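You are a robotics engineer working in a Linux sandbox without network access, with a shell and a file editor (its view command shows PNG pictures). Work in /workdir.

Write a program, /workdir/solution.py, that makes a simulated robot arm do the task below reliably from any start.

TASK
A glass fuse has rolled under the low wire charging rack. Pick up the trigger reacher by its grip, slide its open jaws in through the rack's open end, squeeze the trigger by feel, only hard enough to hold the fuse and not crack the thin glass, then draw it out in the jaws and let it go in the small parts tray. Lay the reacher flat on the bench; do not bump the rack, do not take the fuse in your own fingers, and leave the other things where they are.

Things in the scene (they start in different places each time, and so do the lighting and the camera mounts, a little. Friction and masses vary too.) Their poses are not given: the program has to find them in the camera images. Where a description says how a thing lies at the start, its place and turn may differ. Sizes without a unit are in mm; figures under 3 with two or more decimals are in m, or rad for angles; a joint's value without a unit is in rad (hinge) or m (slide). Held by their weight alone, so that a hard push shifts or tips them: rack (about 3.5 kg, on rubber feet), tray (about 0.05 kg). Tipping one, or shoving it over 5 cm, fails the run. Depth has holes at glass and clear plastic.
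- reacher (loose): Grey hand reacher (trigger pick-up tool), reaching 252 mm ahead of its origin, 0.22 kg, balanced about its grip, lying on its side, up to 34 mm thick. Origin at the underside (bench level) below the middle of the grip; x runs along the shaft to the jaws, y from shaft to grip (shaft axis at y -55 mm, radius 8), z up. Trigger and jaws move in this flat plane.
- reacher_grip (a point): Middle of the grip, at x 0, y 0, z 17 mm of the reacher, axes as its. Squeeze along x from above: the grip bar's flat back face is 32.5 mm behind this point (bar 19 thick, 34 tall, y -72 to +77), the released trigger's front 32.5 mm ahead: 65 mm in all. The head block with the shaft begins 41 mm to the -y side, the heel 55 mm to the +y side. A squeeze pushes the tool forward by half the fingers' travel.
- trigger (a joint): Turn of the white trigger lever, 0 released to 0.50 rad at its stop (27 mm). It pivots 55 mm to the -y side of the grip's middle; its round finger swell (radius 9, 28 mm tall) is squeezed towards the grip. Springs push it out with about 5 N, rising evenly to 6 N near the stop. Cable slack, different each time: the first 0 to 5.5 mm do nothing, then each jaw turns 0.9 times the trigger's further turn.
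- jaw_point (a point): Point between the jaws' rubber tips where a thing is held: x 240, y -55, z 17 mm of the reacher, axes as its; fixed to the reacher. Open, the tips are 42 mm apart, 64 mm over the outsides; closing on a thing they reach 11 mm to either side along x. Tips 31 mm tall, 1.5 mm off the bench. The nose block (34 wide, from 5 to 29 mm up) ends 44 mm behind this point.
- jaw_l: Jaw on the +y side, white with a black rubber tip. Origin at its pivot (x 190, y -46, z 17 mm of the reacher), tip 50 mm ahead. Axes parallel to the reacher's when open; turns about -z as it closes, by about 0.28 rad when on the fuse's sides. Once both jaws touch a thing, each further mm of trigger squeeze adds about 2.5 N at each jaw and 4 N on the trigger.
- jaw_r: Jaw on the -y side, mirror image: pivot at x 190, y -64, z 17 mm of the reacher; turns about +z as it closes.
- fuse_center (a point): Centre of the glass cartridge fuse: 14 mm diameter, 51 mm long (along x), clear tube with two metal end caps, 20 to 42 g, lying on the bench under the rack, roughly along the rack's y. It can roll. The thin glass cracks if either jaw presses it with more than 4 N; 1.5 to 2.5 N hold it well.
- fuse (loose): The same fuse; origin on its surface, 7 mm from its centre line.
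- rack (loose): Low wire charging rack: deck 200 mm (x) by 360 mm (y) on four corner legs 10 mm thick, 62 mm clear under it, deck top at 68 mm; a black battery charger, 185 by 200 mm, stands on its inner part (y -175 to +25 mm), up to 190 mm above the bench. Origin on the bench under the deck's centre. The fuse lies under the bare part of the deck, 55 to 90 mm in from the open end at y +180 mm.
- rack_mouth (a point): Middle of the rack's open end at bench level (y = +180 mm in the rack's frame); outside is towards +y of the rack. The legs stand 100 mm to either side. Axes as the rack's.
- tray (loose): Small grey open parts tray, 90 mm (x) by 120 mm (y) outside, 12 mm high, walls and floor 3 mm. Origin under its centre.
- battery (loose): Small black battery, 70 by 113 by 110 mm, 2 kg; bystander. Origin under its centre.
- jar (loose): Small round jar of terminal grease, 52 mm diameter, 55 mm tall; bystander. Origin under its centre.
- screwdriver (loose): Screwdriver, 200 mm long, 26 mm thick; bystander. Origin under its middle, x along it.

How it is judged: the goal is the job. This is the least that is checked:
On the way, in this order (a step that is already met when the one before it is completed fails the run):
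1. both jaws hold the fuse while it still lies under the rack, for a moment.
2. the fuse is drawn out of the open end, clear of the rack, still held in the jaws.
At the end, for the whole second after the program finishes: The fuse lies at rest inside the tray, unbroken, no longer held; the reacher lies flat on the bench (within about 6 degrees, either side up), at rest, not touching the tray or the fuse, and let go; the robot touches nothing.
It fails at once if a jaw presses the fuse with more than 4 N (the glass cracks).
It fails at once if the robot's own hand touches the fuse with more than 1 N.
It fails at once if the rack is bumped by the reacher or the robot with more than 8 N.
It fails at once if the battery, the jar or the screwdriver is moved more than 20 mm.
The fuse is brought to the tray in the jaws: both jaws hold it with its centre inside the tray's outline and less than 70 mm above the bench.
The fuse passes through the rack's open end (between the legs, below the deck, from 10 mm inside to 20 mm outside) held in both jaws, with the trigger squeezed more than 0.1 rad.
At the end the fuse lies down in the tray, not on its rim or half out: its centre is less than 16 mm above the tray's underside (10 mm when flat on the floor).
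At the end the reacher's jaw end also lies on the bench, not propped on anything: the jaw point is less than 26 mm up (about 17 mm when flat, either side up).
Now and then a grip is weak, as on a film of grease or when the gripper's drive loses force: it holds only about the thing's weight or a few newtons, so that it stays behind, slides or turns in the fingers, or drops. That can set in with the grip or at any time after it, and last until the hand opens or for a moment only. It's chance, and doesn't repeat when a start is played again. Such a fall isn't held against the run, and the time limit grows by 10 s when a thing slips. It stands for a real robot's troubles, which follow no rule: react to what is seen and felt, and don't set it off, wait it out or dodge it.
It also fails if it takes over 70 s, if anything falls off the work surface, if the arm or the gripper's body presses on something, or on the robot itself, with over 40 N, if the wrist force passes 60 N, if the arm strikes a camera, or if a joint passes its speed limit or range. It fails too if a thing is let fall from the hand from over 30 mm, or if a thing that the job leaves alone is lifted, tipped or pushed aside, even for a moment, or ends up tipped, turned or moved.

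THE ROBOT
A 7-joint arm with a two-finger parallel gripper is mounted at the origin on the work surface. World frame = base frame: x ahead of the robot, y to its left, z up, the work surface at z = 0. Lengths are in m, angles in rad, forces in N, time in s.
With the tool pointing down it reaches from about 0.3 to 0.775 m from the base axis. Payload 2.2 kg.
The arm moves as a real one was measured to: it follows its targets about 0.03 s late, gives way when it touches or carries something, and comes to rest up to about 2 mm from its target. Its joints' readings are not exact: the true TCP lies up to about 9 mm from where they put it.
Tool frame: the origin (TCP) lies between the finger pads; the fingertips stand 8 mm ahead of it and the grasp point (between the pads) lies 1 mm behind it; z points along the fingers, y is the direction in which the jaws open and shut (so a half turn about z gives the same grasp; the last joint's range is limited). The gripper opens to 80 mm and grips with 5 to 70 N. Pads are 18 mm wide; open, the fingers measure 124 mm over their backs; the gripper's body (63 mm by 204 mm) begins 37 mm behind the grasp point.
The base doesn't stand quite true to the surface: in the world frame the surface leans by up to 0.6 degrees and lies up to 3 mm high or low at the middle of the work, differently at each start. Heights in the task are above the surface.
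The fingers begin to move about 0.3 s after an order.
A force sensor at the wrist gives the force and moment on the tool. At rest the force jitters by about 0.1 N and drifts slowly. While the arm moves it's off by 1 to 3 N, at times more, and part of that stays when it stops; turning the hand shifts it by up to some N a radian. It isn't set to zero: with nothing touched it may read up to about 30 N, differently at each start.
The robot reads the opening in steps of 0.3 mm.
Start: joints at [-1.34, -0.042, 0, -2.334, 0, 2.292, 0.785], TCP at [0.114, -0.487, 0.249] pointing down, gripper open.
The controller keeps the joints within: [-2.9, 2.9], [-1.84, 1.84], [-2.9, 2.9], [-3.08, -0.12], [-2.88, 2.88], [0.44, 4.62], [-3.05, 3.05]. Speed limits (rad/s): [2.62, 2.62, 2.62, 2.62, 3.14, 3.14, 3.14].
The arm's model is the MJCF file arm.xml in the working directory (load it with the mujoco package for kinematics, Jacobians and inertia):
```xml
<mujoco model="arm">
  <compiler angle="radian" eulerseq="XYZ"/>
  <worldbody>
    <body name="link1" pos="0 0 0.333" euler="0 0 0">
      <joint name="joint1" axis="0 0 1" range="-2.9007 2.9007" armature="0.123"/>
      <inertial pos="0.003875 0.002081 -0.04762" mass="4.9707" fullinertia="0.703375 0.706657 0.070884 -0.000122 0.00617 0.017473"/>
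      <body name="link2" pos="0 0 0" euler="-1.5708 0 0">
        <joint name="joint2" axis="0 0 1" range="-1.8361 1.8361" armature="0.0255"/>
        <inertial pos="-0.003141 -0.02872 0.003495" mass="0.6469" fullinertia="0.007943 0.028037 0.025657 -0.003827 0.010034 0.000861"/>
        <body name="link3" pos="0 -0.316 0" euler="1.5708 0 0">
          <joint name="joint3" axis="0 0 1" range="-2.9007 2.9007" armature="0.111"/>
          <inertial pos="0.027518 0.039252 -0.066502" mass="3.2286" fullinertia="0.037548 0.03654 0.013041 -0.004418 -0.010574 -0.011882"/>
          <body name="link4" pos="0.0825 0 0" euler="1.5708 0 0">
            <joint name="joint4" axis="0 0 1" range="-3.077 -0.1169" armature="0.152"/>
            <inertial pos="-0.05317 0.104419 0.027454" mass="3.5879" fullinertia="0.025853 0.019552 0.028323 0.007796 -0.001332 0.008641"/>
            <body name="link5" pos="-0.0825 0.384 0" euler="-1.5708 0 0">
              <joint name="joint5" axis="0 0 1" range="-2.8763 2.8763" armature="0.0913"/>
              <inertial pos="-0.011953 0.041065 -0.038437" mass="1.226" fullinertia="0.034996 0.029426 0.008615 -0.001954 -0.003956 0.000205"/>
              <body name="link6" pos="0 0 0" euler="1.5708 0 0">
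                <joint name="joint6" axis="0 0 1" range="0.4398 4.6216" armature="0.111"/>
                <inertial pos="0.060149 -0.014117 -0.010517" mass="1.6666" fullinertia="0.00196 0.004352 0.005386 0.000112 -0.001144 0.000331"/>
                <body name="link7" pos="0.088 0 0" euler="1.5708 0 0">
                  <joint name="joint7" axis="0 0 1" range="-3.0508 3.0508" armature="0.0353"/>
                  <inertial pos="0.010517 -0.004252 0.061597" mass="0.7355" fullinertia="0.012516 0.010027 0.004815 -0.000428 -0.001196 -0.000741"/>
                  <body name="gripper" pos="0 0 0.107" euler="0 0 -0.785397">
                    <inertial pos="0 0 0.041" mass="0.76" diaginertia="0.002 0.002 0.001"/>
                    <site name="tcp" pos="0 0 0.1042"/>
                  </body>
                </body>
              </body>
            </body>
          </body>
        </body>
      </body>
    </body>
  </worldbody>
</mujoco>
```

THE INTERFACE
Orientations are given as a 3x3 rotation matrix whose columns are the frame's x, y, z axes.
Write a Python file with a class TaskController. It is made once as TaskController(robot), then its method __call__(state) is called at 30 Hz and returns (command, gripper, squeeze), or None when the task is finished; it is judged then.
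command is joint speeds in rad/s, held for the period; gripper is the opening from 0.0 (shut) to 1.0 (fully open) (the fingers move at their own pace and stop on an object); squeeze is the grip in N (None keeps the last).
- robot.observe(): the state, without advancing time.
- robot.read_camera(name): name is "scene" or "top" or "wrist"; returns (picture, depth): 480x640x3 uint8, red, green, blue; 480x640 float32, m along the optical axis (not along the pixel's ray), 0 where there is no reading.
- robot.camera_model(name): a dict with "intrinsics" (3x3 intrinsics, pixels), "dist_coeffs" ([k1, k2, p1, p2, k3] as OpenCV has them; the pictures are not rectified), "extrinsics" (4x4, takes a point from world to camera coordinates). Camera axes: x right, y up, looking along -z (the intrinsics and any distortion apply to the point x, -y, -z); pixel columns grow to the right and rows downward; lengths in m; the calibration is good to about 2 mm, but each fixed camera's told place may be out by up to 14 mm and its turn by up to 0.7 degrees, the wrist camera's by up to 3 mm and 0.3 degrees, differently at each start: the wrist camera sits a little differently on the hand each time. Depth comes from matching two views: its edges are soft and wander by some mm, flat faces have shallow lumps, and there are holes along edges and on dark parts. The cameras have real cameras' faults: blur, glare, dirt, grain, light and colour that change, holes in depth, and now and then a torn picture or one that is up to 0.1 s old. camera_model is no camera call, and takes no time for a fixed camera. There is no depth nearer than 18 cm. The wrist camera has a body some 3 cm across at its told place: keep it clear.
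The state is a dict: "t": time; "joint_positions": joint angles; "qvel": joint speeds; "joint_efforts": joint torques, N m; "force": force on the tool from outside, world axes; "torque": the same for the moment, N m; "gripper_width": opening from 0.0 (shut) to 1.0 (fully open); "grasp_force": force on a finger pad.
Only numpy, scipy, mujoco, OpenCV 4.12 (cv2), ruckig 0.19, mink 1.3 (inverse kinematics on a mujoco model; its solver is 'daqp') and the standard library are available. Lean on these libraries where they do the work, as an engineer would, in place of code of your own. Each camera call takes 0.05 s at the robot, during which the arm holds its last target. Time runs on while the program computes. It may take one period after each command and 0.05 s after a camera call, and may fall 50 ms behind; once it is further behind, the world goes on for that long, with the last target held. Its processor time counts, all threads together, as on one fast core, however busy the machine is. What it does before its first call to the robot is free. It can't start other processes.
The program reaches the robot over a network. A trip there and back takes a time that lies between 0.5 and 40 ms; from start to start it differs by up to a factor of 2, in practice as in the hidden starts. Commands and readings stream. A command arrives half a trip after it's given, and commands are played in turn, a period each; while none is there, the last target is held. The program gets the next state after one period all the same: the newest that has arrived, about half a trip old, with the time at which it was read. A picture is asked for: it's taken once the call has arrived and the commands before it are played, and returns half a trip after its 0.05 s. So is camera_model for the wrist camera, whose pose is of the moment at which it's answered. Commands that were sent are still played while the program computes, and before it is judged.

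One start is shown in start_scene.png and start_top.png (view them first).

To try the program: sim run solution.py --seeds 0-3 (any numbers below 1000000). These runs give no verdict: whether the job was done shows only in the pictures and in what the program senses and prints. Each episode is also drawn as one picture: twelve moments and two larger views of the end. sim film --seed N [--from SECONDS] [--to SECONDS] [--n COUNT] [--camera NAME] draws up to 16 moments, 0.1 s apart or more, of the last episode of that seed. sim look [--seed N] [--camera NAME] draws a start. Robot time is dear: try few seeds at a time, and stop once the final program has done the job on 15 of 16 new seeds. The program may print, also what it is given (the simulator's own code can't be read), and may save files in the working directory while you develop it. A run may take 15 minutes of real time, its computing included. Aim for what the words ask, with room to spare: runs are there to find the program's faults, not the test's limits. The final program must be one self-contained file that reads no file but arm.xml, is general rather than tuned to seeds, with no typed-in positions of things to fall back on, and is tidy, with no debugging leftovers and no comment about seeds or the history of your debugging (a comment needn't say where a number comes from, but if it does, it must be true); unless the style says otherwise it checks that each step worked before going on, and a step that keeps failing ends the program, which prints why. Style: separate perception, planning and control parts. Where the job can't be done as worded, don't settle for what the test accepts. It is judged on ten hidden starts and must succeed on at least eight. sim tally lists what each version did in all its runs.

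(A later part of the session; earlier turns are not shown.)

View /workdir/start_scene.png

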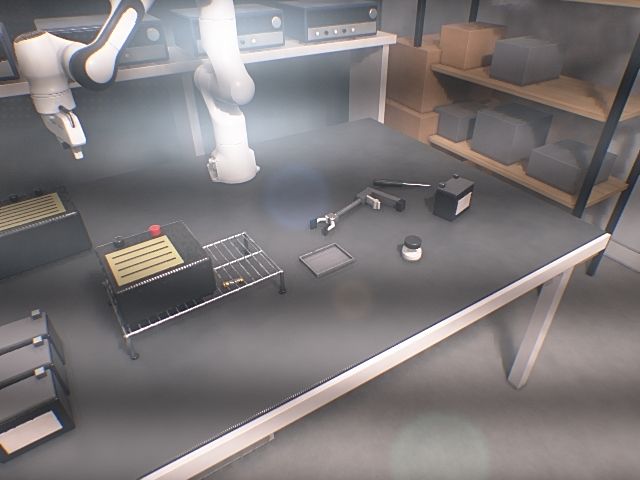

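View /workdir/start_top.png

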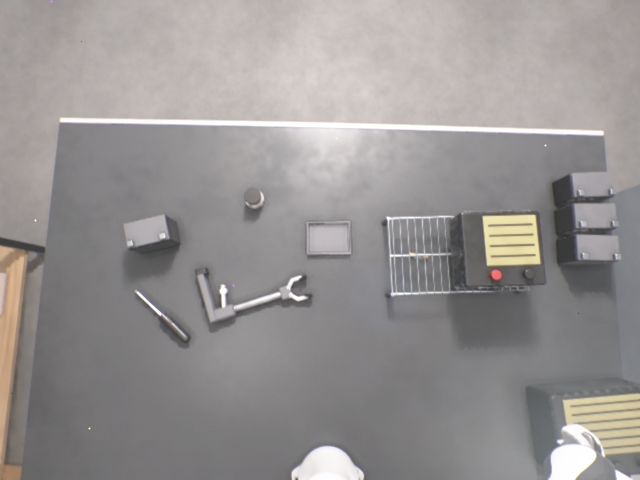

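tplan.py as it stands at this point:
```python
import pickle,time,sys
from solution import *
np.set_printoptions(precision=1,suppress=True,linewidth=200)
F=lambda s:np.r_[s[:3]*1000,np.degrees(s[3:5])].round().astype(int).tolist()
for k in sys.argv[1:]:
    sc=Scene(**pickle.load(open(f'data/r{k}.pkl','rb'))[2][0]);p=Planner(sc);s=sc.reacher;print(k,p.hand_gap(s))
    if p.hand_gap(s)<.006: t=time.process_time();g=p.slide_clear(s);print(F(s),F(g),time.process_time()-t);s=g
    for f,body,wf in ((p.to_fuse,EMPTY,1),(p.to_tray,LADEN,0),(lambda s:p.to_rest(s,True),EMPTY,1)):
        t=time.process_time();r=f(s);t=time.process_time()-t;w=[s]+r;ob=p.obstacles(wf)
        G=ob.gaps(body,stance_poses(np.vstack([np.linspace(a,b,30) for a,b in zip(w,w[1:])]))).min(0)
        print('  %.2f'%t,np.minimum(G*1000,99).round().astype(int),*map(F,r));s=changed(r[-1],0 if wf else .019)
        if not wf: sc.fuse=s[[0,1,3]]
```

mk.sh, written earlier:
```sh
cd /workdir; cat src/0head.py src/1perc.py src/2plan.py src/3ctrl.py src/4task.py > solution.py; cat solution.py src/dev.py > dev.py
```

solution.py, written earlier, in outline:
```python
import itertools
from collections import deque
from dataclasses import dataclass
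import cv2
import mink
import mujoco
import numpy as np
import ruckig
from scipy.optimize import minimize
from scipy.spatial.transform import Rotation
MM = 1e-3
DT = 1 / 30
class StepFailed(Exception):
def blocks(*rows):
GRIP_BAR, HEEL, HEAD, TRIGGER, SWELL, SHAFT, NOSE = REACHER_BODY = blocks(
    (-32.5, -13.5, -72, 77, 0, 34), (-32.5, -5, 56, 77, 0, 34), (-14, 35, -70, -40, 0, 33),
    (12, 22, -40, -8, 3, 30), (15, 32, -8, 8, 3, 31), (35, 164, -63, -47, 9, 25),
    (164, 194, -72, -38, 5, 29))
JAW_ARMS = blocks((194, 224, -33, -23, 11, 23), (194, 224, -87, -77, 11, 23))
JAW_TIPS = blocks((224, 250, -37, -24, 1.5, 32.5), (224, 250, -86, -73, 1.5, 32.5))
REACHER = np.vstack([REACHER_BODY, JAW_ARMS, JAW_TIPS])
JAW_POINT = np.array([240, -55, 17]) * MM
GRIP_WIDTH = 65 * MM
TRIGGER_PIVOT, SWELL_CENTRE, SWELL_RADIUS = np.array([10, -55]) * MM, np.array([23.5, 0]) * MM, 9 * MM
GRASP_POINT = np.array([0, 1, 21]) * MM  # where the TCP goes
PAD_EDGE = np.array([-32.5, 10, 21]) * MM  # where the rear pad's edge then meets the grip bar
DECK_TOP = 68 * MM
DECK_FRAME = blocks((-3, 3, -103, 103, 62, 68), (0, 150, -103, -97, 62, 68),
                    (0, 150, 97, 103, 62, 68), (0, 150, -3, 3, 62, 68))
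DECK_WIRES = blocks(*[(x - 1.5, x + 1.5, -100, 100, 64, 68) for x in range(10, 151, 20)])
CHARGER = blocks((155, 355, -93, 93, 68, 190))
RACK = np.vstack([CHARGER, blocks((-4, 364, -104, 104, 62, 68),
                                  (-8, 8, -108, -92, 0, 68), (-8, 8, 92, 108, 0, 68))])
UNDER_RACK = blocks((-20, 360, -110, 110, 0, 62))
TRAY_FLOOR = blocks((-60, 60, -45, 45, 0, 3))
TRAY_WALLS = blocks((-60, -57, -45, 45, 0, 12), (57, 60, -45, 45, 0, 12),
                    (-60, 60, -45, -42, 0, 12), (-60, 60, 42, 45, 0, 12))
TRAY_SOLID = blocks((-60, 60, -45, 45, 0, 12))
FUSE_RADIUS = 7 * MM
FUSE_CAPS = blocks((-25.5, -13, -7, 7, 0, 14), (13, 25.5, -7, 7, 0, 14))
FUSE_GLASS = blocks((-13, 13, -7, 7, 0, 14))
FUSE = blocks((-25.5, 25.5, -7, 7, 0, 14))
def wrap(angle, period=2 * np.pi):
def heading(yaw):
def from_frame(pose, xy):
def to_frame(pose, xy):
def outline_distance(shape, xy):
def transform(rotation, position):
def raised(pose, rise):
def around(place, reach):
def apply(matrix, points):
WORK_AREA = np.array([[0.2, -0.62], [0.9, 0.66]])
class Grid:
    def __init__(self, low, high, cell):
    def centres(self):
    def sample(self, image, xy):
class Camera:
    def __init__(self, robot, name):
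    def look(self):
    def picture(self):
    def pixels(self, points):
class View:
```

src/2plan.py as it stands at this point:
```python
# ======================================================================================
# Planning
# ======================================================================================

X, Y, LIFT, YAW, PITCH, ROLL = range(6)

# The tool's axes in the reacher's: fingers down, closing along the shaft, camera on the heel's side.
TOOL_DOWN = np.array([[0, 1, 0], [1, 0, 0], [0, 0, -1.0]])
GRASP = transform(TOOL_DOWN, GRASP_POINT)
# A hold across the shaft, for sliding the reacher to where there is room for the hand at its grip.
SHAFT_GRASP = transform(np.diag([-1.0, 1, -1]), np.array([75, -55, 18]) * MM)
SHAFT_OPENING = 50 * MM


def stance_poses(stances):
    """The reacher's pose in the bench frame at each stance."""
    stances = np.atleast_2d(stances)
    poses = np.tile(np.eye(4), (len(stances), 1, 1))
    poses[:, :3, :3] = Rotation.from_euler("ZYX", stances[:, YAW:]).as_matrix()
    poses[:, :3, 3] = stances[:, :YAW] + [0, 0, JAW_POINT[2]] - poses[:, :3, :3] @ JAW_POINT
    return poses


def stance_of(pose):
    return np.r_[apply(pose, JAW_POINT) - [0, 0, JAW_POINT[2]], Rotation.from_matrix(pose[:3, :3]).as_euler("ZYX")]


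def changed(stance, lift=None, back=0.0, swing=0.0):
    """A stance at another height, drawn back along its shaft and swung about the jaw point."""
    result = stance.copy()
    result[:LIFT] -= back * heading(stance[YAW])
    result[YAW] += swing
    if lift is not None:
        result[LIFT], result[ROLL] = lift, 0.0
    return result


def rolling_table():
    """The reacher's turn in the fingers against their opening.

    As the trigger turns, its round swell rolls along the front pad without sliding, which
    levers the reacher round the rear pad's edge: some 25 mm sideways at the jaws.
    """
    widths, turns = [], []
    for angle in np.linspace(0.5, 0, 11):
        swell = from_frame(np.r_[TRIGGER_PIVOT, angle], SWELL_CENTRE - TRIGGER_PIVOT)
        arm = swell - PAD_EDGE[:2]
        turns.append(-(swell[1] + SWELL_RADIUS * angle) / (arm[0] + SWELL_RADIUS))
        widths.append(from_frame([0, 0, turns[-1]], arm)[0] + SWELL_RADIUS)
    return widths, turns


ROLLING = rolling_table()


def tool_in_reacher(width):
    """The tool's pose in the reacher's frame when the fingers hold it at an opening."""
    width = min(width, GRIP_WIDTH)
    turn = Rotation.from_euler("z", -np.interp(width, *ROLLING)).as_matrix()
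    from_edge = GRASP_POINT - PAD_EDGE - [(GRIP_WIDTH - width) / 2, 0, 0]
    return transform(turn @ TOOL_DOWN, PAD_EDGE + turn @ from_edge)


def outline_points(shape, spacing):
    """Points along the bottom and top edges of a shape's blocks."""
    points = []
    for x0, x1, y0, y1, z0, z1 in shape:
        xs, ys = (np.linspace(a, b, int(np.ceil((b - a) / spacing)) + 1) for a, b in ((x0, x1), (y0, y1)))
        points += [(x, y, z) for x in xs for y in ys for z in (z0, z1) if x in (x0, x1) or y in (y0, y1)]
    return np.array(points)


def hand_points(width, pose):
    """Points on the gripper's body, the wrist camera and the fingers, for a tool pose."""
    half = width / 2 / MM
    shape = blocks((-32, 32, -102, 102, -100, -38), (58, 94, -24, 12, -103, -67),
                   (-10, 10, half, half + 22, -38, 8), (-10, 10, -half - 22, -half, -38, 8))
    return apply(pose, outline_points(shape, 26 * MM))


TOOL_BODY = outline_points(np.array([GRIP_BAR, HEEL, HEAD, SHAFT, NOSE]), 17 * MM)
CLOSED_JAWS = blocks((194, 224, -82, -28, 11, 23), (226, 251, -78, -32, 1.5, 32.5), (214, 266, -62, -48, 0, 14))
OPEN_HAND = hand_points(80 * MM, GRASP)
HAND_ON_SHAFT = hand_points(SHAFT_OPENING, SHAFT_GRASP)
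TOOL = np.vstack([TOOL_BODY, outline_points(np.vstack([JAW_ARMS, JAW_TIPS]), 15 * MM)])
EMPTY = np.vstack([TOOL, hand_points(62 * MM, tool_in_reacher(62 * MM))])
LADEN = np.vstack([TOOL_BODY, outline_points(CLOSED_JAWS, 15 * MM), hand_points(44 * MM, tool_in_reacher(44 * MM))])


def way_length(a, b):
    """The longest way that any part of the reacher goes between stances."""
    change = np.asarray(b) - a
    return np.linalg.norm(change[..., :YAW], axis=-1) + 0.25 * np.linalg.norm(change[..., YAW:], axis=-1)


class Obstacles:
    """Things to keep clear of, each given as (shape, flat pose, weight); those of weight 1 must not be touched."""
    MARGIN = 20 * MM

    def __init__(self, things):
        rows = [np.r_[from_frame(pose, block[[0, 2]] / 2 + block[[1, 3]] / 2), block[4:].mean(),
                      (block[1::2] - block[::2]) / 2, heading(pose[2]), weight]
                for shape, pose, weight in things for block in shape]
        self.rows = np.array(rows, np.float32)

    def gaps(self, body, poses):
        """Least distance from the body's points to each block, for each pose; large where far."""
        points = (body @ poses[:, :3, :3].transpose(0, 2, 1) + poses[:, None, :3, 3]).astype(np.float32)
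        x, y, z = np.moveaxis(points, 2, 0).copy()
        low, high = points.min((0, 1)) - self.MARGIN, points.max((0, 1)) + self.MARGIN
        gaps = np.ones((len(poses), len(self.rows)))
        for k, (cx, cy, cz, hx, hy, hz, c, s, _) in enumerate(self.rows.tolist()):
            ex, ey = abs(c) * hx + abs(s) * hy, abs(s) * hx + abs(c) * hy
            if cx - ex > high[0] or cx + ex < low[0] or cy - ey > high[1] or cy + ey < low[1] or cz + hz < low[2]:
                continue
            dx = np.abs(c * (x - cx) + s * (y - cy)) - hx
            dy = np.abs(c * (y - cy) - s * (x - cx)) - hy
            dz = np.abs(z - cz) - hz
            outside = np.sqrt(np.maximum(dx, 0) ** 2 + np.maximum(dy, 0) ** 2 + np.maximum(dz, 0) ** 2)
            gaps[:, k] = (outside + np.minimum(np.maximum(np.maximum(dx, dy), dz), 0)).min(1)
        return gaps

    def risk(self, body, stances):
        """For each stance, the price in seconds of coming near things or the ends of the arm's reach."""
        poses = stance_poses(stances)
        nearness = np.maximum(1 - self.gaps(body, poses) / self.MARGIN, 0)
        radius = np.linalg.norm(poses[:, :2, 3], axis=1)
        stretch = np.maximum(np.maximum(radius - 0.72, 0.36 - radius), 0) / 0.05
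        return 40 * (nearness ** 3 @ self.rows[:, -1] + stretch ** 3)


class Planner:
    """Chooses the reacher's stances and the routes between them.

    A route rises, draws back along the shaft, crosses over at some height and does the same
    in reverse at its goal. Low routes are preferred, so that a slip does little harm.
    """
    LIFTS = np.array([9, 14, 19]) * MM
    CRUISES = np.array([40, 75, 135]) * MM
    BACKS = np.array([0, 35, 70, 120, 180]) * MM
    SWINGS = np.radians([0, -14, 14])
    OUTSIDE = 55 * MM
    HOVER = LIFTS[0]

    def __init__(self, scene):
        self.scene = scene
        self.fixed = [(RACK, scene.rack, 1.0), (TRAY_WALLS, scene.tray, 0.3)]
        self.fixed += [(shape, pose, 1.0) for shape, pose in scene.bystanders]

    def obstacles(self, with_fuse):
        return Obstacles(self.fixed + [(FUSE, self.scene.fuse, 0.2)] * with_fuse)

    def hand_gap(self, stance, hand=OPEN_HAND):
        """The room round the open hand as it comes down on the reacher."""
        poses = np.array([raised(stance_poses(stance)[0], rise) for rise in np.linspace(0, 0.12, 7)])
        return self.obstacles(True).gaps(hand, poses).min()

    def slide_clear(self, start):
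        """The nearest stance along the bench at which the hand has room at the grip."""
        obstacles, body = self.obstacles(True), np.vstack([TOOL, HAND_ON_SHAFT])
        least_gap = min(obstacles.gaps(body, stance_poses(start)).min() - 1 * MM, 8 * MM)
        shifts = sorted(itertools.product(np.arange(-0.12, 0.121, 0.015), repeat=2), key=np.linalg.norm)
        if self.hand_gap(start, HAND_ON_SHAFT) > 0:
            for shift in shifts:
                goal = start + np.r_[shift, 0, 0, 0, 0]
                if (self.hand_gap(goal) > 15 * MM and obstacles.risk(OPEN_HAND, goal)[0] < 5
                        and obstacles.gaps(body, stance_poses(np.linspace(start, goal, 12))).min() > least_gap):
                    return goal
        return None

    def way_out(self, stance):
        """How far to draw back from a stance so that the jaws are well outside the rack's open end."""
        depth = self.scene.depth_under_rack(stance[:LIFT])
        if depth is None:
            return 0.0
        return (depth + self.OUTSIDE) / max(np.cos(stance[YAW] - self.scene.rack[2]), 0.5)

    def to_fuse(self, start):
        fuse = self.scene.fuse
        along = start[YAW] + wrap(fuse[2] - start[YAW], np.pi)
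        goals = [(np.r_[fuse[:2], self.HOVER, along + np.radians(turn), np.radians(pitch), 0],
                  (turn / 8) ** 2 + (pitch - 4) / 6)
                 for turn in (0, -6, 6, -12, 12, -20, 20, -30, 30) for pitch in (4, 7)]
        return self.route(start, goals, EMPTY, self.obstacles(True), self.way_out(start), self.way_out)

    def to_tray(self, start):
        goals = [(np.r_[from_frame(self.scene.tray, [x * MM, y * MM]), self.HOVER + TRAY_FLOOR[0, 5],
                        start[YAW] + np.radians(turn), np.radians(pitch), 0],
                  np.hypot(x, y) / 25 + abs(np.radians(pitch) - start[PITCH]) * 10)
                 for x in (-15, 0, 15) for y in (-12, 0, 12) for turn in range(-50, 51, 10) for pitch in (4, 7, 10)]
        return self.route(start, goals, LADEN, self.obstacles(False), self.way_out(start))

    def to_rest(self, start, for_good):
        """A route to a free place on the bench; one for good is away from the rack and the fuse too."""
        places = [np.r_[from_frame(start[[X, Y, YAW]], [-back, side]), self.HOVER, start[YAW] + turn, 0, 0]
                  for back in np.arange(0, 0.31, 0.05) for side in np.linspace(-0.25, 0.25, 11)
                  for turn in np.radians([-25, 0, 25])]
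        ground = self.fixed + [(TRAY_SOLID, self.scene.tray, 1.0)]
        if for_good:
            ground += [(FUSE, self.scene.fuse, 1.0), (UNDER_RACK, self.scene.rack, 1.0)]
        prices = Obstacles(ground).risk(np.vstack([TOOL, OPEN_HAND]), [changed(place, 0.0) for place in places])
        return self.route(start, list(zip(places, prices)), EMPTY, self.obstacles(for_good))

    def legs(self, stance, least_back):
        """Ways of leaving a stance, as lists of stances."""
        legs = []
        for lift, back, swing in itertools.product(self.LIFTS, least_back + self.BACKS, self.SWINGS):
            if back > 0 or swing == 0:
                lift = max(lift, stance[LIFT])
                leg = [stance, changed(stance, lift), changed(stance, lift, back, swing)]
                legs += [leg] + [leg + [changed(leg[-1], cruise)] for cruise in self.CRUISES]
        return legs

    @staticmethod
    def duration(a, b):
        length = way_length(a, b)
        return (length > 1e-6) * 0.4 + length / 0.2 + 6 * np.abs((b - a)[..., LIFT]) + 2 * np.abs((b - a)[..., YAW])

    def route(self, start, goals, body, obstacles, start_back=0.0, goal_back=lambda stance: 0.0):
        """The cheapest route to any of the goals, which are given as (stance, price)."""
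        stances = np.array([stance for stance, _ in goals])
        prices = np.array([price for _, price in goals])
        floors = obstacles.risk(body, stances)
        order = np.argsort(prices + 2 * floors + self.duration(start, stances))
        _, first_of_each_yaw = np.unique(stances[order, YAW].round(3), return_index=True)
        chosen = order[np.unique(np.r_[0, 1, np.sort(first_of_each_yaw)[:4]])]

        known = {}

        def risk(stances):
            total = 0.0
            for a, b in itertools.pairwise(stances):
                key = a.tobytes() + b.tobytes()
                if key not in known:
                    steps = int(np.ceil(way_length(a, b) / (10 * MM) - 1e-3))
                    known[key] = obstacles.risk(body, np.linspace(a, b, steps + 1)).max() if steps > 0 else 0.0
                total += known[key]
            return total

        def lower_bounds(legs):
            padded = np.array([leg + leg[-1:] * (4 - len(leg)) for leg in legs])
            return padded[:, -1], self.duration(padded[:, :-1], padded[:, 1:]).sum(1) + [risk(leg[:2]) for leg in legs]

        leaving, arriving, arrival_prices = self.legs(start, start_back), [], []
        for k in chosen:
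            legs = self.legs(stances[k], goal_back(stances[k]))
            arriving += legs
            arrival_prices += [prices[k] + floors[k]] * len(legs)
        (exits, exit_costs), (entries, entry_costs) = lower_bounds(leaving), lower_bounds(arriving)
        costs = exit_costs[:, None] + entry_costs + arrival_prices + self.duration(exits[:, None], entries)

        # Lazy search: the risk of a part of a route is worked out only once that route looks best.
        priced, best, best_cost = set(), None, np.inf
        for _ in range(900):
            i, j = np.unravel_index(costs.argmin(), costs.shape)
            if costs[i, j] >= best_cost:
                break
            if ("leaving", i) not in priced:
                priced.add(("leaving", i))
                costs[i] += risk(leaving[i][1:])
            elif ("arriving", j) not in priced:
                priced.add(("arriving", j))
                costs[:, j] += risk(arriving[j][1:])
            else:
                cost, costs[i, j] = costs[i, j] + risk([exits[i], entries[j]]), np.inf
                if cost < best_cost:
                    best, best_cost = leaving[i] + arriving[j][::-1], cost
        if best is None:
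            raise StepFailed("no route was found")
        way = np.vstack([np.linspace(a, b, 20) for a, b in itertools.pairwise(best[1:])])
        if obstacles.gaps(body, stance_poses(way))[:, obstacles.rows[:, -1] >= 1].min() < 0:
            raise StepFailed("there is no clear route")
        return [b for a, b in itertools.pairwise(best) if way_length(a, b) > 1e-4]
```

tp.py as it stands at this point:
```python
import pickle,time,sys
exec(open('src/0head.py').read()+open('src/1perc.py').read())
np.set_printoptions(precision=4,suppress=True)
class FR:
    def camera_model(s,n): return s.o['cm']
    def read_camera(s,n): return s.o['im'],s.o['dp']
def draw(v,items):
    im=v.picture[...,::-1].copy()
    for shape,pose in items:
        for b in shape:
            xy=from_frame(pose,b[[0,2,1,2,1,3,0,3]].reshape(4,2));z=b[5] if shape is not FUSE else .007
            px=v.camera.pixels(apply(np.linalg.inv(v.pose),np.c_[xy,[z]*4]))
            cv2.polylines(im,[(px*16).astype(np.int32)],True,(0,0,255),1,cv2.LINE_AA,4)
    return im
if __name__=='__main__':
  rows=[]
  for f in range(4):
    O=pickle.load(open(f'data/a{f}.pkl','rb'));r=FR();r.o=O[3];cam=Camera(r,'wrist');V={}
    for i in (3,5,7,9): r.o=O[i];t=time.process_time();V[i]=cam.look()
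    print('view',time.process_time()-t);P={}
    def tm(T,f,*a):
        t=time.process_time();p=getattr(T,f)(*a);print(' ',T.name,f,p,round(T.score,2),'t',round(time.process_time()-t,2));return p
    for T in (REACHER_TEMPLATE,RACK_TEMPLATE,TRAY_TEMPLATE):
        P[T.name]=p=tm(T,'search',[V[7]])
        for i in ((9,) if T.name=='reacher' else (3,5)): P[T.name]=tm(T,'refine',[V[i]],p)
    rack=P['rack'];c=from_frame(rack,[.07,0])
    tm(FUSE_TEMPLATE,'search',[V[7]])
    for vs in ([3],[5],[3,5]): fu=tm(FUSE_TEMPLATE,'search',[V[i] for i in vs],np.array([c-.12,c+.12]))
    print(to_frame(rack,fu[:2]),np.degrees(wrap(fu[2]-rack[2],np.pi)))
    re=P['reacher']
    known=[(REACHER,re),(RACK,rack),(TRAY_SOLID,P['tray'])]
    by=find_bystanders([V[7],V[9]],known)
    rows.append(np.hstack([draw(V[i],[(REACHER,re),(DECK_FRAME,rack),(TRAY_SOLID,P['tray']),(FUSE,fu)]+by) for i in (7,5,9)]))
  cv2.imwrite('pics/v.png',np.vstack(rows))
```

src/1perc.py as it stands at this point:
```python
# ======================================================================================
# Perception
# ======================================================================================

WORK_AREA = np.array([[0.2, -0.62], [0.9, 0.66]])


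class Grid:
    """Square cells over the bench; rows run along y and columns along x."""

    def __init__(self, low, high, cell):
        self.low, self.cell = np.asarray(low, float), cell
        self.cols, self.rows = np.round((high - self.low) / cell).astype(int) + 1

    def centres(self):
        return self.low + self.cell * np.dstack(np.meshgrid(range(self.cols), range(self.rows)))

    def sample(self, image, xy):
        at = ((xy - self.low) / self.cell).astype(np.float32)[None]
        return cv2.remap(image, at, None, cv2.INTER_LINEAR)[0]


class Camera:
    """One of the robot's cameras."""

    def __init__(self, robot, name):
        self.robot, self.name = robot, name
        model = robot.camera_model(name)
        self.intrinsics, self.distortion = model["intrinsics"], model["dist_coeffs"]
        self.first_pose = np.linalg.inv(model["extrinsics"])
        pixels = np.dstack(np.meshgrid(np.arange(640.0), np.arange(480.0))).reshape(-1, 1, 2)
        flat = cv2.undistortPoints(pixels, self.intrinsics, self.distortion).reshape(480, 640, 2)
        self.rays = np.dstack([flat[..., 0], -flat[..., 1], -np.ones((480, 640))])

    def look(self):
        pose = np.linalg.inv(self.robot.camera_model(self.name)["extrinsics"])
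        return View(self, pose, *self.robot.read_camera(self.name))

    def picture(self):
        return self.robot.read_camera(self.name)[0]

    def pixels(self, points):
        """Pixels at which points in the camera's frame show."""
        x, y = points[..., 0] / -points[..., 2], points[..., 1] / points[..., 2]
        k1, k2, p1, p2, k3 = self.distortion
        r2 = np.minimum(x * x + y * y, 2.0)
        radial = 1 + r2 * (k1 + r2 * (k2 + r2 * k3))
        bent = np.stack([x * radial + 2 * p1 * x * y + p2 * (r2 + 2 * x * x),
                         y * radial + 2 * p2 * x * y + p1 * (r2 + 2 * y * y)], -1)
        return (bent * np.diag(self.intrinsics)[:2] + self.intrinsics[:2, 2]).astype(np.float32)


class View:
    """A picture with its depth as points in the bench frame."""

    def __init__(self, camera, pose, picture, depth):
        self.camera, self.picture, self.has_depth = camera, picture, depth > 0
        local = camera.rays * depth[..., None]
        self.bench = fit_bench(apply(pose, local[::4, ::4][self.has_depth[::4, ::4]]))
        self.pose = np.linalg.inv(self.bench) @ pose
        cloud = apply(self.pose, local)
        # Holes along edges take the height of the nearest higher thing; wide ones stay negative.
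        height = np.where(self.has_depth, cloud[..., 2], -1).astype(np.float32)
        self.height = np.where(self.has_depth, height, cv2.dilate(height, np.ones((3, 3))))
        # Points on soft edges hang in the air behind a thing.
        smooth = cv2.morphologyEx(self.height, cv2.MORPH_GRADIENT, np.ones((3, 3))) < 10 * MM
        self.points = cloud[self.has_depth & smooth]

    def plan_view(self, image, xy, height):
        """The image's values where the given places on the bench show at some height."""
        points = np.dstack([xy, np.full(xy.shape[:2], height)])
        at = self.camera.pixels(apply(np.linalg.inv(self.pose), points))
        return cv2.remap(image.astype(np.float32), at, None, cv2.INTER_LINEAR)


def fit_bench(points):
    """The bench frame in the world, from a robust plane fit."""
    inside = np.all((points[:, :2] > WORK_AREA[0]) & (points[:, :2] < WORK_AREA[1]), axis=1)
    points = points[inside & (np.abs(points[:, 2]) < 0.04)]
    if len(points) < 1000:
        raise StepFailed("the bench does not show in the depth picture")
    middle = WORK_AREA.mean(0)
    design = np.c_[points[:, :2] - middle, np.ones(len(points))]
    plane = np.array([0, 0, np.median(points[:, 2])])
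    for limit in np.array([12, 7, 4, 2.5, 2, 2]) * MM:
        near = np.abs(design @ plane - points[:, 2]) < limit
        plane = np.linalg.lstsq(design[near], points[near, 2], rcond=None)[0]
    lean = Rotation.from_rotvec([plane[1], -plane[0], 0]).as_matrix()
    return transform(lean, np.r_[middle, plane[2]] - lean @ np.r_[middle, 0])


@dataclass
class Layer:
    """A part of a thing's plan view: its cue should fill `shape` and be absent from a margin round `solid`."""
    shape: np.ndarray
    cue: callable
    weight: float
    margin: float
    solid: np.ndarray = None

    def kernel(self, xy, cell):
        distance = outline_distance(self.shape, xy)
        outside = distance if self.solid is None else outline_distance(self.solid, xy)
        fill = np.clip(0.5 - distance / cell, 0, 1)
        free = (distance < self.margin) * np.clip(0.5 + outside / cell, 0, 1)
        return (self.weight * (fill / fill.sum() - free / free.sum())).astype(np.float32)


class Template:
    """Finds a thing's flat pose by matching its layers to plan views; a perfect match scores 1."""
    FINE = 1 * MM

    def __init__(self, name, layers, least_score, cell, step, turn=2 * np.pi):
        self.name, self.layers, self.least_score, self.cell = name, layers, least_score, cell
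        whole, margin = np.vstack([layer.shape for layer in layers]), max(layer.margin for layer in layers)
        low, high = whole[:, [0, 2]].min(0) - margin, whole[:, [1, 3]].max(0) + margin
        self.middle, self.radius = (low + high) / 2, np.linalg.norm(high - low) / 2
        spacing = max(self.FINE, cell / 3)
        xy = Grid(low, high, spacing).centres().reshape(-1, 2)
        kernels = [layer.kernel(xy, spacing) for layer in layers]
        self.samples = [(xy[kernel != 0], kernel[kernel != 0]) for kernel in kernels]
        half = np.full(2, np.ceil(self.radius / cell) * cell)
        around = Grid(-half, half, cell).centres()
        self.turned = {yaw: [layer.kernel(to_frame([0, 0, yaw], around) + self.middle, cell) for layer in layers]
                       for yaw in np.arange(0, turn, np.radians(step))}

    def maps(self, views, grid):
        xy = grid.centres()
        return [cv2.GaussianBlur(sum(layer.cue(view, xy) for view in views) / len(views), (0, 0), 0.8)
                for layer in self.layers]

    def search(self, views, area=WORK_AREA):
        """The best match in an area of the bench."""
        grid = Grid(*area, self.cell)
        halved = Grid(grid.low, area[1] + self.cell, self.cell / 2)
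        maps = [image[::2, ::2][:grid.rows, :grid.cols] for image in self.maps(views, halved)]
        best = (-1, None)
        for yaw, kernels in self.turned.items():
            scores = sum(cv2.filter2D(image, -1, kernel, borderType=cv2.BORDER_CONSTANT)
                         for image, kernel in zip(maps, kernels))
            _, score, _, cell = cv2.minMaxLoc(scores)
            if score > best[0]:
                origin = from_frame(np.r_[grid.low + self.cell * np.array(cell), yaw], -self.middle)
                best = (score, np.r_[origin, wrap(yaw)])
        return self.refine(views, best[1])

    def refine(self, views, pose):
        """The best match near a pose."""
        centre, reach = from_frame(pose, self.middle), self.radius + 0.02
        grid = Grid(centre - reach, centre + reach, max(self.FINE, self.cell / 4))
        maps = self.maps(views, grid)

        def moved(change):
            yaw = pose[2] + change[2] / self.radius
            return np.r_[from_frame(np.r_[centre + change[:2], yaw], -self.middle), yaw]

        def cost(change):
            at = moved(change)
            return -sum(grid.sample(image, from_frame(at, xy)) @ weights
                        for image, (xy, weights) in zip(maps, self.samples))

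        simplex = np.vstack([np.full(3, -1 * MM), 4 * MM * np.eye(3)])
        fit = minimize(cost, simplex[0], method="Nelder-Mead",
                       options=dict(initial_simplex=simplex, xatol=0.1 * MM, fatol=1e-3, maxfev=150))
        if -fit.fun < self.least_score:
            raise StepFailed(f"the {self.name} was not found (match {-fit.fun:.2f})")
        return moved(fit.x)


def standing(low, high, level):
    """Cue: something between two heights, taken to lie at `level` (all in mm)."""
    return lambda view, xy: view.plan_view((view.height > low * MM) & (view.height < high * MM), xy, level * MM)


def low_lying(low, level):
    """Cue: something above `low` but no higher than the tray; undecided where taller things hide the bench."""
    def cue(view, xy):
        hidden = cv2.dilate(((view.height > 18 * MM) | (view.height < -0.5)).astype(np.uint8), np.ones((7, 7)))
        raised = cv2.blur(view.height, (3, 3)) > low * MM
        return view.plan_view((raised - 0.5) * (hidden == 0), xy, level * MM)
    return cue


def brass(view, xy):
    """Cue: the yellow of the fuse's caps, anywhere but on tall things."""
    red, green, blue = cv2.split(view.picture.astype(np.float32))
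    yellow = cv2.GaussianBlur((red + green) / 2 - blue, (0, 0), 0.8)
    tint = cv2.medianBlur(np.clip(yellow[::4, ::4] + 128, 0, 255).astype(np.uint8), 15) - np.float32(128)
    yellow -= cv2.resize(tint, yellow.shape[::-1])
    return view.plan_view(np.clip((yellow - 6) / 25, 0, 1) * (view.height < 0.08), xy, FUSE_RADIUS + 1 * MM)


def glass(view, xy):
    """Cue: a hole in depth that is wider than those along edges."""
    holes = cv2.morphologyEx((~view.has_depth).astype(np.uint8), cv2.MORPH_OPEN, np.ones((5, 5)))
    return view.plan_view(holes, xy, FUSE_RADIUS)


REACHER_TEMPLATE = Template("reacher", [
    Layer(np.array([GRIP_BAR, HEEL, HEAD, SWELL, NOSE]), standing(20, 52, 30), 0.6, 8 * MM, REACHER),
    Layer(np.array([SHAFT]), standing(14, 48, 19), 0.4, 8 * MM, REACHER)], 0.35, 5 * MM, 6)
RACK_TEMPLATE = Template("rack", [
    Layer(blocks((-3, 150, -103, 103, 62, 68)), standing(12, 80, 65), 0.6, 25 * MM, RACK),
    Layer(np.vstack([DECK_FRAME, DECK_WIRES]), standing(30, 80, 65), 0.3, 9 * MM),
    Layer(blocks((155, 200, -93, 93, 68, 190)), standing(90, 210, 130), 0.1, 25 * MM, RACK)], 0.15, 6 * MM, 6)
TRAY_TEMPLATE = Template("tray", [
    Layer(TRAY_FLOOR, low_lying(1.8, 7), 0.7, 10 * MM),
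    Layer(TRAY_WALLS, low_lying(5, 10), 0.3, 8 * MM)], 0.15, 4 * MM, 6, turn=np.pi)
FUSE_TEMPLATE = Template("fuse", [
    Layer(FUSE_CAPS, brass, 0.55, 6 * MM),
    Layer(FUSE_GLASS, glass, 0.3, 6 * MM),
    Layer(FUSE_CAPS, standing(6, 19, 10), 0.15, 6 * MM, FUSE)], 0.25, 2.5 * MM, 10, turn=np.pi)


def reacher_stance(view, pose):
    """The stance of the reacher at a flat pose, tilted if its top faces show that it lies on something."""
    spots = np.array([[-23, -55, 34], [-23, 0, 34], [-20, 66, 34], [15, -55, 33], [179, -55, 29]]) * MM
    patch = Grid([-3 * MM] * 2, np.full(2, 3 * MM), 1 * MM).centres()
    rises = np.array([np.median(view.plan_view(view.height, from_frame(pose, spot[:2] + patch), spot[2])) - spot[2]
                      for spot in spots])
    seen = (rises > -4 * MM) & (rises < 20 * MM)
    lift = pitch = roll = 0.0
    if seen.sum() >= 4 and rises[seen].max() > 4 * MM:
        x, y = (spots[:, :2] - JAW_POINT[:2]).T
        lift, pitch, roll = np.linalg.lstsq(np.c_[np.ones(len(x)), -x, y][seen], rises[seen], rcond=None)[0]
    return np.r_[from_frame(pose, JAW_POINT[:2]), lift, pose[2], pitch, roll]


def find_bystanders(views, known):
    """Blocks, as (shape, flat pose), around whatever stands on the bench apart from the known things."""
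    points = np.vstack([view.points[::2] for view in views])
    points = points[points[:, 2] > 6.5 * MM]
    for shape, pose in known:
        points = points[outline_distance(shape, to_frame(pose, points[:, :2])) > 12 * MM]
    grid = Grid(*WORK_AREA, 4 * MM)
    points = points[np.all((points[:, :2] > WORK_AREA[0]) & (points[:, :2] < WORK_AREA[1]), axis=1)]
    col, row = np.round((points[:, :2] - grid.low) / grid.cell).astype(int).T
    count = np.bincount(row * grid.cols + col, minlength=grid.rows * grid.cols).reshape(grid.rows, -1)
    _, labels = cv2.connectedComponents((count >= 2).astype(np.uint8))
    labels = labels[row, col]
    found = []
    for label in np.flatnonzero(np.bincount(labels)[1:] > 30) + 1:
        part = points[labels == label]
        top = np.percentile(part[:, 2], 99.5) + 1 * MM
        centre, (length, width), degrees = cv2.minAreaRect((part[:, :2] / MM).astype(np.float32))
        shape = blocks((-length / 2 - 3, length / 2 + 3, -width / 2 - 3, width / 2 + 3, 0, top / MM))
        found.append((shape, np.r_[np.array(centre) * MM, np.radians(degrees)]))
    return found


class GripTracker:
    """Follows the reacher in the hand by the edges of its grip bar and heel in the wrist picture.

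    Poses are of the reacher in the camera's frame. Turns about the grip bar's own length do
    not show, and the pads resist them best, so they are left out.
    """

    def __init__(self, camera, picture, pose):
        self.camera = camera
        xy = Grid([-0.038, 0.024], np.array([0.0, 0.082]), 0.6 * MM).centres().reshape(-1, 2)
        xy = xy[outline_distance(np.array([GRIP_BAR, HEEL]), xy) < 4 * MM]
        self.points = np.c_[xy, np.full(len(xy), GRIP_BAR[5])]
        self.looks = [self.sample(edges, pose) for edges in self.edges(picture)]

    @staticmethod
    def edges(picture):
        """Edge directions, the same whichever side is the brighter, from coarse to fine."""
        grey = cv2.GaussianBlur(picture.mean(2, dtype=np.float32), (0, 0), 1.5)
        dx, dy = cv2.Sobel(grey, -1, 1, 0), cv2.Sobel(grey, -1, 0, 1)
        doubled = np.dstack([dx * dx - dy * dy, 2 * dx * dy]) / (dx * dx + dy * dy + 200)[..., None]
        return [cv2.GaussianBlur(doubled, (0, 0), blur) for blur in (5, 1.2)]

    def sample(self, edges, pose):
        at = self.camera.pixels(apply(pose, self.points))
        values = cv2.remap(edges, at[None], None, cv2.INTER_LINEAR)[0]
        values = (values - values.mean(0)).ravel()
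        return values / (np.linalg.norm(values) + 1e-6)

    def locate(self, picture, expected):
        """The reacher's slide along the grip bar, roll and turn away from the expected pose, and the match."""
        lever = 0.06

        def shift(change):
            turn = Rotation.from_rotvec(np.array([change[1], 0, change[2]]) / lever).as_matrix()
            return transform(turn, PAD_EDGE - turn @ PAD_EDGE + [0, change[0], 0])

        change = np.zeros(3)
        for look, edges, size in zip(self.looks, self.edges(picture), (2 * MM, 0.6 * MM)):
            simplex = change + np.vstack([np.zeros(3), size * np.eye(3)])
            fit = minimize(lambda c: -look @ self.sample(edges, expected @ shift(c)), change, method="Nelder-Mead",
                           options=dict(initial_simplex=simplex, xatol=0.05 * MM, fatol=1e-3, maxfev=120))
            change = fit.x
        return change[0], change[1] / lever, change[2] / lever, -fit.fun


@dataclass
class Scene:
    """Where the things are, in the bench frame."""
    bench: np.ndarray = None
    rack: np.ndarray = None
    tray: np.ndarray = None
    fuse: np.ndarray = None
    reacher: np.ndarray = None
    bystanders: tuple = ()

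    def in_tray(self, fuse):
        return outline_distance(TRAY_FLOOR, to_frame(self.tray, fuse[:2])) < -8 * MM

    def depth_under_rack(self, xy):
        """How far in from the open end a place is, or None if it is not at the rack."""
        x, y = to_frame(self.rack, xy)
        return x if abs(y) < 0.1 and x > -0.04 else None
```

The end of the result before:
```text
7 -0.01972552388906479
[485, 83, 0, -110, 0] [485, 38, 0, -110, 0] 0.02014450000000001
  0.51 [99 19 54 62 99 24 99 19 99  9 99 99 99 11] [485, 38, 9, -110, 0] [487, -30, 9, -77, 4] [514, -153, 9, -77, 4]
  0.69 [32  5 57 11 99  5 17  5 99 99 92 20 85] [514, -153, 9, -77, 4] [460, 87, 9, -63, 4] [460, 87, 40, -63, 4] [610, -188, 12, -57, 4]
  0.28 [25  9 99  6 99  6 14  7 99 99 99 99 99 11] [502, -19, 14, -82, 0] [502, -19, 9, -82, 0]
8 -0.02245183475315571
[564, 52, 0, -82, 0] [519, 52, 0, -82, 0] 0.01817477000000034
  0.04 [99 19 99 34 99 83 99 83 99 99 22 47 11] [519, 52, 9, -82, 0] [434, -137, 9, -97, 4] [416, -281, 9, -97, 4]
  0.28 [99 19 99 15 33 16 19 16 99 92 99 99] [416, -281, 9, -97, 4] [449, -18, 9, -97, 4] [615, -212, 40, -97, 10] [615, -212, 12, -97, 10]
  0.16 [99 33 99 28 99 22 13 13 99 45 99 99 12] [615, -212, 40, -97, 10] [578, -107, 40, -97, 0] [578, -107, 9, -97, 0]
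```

```bash
cd /workdir; python - <<'E'
s=open('src/2plan.py').read()
s=s.replace("return 40 * (nearness ** 3 @ self.rows[:, -1] + stretch ** 3)","return (25 * nearness ** 3 + 200 * nearness ** 8) @ self.rows[:, -1] + 40 * stretch ** 3")
s=s.replace("for pitch in (4, 7, 10)]","for pitch in (2, 4, 7, 10)]").replace("(TRAY_WALLS, scene.tray, 0.3)","(TRAY_WALLS, scene.tray, 0.4)")
open('src/2plan.py','w').write(s)
E
sh mk.sh; OMP_NUM_THREADS=1 python tplan.py 5 6 7 8 9
```

```text
5 0.02755974978208542
  0.04 [99 19 99 52 90 59 99 59 99 99 27 34 11] [480, 121, 9, -80, 0] [455, -59, 9, -90, 4] [455, -174, 9, -90, 4]
  0.15 [99 20 99 37 30 15 18 14 99 27 99 99] [455, -174, 9, -90, 4] [455, -59, 9, -90, 4] [626, -48, 40, -70, 10] [626, -48, 12, -70, 10]
  0.14 [99 99 99 99 99 21 13 13 99 27 99 99 12] [626, -48, 40, -70, 10] [515, -36, 40, -70, 0] [515, -36, 9, -70, 0]
6 0.021666033193469048
  0.07 [99 19 24 30 99 62 99 62 99 21 48 99 11] [446, -134, 9, -101, 0] [476, 16, 9, -115, 0] [537, 49, 9, -112, 4] [516, -108, 9, -98, 4]
  0.15 [99 19 99 19 32 15 18 14 99 21 35 99] [516, -108, 9, -98, 4] [537, 49, 9, -112, 4] [701, -31, 40, -68, 10] [701, -31, 12, -68, 10]
  0.17 [99 38 99 32 99 21 12 13 99 38 24 99 12] [701, -31, 40, -68, 10] [617, 42, 40, -43, 0] [617, 42, 9, -43, 0]
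7 -0.01972552388906479
[485, 83, 0, -110, 0] [485, 38, 0, -110, 0] 0.020364139999999864
  0.53 [99 19 54 62 99 24 99 19 99  9 99 99 99 11] [485, 38, 9, -110, 0] [487, -30, 9, -77, 4] [514, -153, 9, -77, 4]
  0.75 [25  5 99 13 17  7 17  5 99 99 13 51 65] [514, -153, 9, -77, 4] [460, 87, 9, -91, 4] [460, 87, 40, -91, 4] [610, -203, 12, -57, 4]
Traceback (most recent call last):
  File "/workdir/tplan.py", line 9, in <module>
    t=time.process_time();r=f(s);t=time.process_time()-t;w=[s]+r;ob=p.obstacles(wf)
                            ~^^^
  File "/workdir/tplan.py", line 8, in <lambda>
    for f,body,wf in ((p.to_fuse,EMPTY,1),(p.to_tray,LADEN,0),(lambda s:p.to_rest(s,True),EMPTY,1)):
                                                                        ~~~~~~~~~^^^^^^^^
  File "/workdir/solution.py", line 641, in to_rest
    return self.route(start, list(zip(places, prices)), EMPTY, self.obstacles(for_good))
           ~~~~~~~~~~^^^^^^^^^^^^^^^^^^^^^^^^^^^^^^^^^^^^^^^^^^^^^^^^^^^^^^^^^^^^^^^^^^^
  File "/workdir/solution.py", line 711, in route
    raise StepFailed("there is no clear route")
solution.StepFailed: there is no clear route
```

```bash
cd /workdir; python - <<'E'
def sub(s,a,b):
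    assert s.count(a)==1,(a,s.count(a));return s.replace(a,b)
s=open('src/2plan.py').read()
a=s.index('        costs = exit_costs');b=s.index('        if best is None')
s=s[:a]+'''        costs = exit_costs[:, None] + entry_costs + arrival_prices + self.duration(exits[:, None], entries)

        # Lazy search: the risk of a part of a route is worked out only once that route looks best.
        # Legs whose crossing proves risky are tried later, so that the search moves on.
        outlook, priced, best, best_cost = costs.astype(np.float32), {}, None, np.inf
        for _ in range(1200):
            i, j = np.unravel_index(outlook.argmin(), outlook.shape)
            if outlook[i, j] >= best_cost:
                break
            if ("leaving", i) not in priced:
                priced["leaving", i] = risk(leaving[i][1:])
                outlook[i] += priced["leaving", i]
            elif ("arriving", j) not in priced:
                priced["arriving", j] = risk(arriving[j][1:])
                outlook[:, j] += priced["arriving", j]
            else:
                crossing = risk([exits[i], entries[j]])
                cost = costs[i, j] + priced["leaving", i] + priced["arriving", j] + crossing
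                if cost < best_cost:
                    best, best_cost = leaving[i] + arriving[j][::-1], cost
                outlook[i] += 0.02 * min(crossing, 60)
                outlook[:, j] += 0.02 * min(crossing, 60)
                outlook[i, j] = np.inf
'''+s[b:]
s=sub(s,"self.obstacles(False), self.way_out(start))","self.obstacles(False), self.way_out(start), self.way_out)")
s=sub(s,"        return self.route(start, list(zip(places, prices)), EMPTY, self.obstacles(for_good))","        return self.route(start, list(zip(places, prices)), EMPTY, self.obstacles(for_good),\n                          self.way_out(start) if for_good else 0.0)")
open('src/2plan.py','w').write(s)
s=open('src/1perc.py').read()
s=sub(s,"abs(y) < 0.1 and","abs(y) < 0.125 and")
open('src/1perc.py','w').write(s)
E
sh mk.sh; cat > trand.py <<'E'
import time,sys
from solution import *
from multiprocessing import Pool
F=lambda s:np.r_[s[:3]*1000,np.degrees(s[3:5])].round().astype(int).tolist()
def gen(seed):
    r=np.random.default_rng(seed);U=r.uniform;D=np.radians
    while True:
        rack=np.array([U(.40,.60),U(-.25,-.03),D(-90+U(-9,9))]);fuse=np.r_[from_frame(rack,[U(.055,.09),U(-.028,.028)]),rack[2]+D(U(-18,18))]
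        tray=np.array([U(.58,.72),U(-.22,0),D(90+U(-7,7))]);re=np.array([U(.46,.66),U(.09,.37),D(U(-118,-70))])
        by=[(blocks((-30,30,-30,30,0,58)),np.array([U(.67,.78),U(.12,.25),U(0,3)])),(blocks((-60,60,-38,38,0,111)),np.array([U(.55,.65),U(.41,.48),D(90+U(-25,25))])),(blocks((-103,103,-15,15,0,28)),np.array([U(.38,.46),U(.40,.49),U(0,.8)]))]
        sc=Scene(np.eye(4),rack,tray,fuse,np.r_[from_frame(re,JAW_POINT[:2]),0,re[2],0,0],by)
        if Planner(sc).obstacles(True).gaps(TOOL,stance_poses(sc.reacher)).min()<.004 or Obstacles([(TRAY_SOLID,tray,1)]).gaps(TOOL,stance_poses(sc.reacher)).min()<.004: continue
        T=transform(Rotation.from_euler('z',tray[2]).as_matrix(),[*tray[:2],0])
        if Obstacles([(RACK,rack,1),(FUSE,fuse,1)]).gaps(outline_points(TRAY_SOLID,.005),T[None]).min()<.003 or outline_distance(TRAY_SOLID,to_frame(tray,np.array([fuse[:2],from_frame(rack,[0,.1])]))).min()<0: continue
        return sc
def one(seed):
    sc=gen(seed);p=Planner(sc);s=sc.reacher;out=[];txt=f'{seed} tray in rack {(to_frame(sc.rack,sc.tray[:2])*1000).round()} ';slid=0;tt=0;dur=0
    arm=Arm(dict(joint_positions=[0,0,0,-2,0,2,.8]))
    if p.hand_gap(s)<.006:
        g=p.slide_clear(s);slid=1
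        if g is not None: s=g
        if p.hand_gap(s)<0: return None,txt+'no room'
    for n,f,body,wf in (('fuse',p.to_fuse,EMPTY,1),('tray',p.to_tray,LADEN,0),('rest',lambda s:p.to_rest(s,True),EMPTY,1)):
        t=time.process_time()
        try:
            r=f(s)
            for q in r: arm.target=arm.solve(stance_poses(q)[0]@tool_in_reacher(.05),25)
        except StepFailed as e: return None,txt+n+str(e)
        tt+=time.process_time()-t;w=[s]+r;ob=p.obstacles(wf);dur+=sum(p.duration(a,b) for a,b in zip(w,w[1:]))
        G=ob.gaps(body,stance_poses(np.vstack([np.linspace(a,b,30) for a,b in zip(w[1:],w[2:])]))).min(0)*1000
        out+=[G[:4].min(),G[4:8].min(),G[8:11].min()];txt+='\n     '+n+str(list(map(F,r)));s=changed(r[-1],0 if wf else .019)
        if not wf: sc.fuse=s[[0,1,3]]
    return np.array(out+[tt,slid,dur]),txt
if __name__=='__main__':
    R=Pool(4).map(one,range(300));np.set_printoptions(precision=1,suppress=True,linewidth=200)
    for a,t in R:
        if a is None: print('FAIL',t)
    A=np.array([a for a,t in R if a is not None]);print(np.percentile(A,[0,2,10,50,90,100],axis=0),A[:,-2].mean())
    for a,t in R:
        if a is not None and a[:9].min()<3.5: print(a,t)
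E
OMP_NUM_THREADS=1 python trand.py
```

```text
multiprocessing.pool.RemoteTraceback: 
"""
Traceback (most recent call last):
  File "/workdir/trand.py", line 30, in one
    G=ob.gaps(body,stance_poses(np.vstack([np.linspace(a,b,30) for a,b in zip(w[1:],w[2:])]))).min(0)*1000
                                ~~~~~~~~~^^^^^^^^^^^^^^^^^^^^^^^^^^^^^^^^^^^^^^^^^^^^^^^^^^^
ValueError: need at least one array to concatenate
"""

The above exception was the direct cause of the following exception:

Traceback (most recent call last):
  File "/workdir/trand.py", line 35, in <module>
    R=Pool(4).map(one,range(300));np.set_printoptions(precision=1,suppress=True,linewidth=200)
ValueError: need at least one array to concatenate
```

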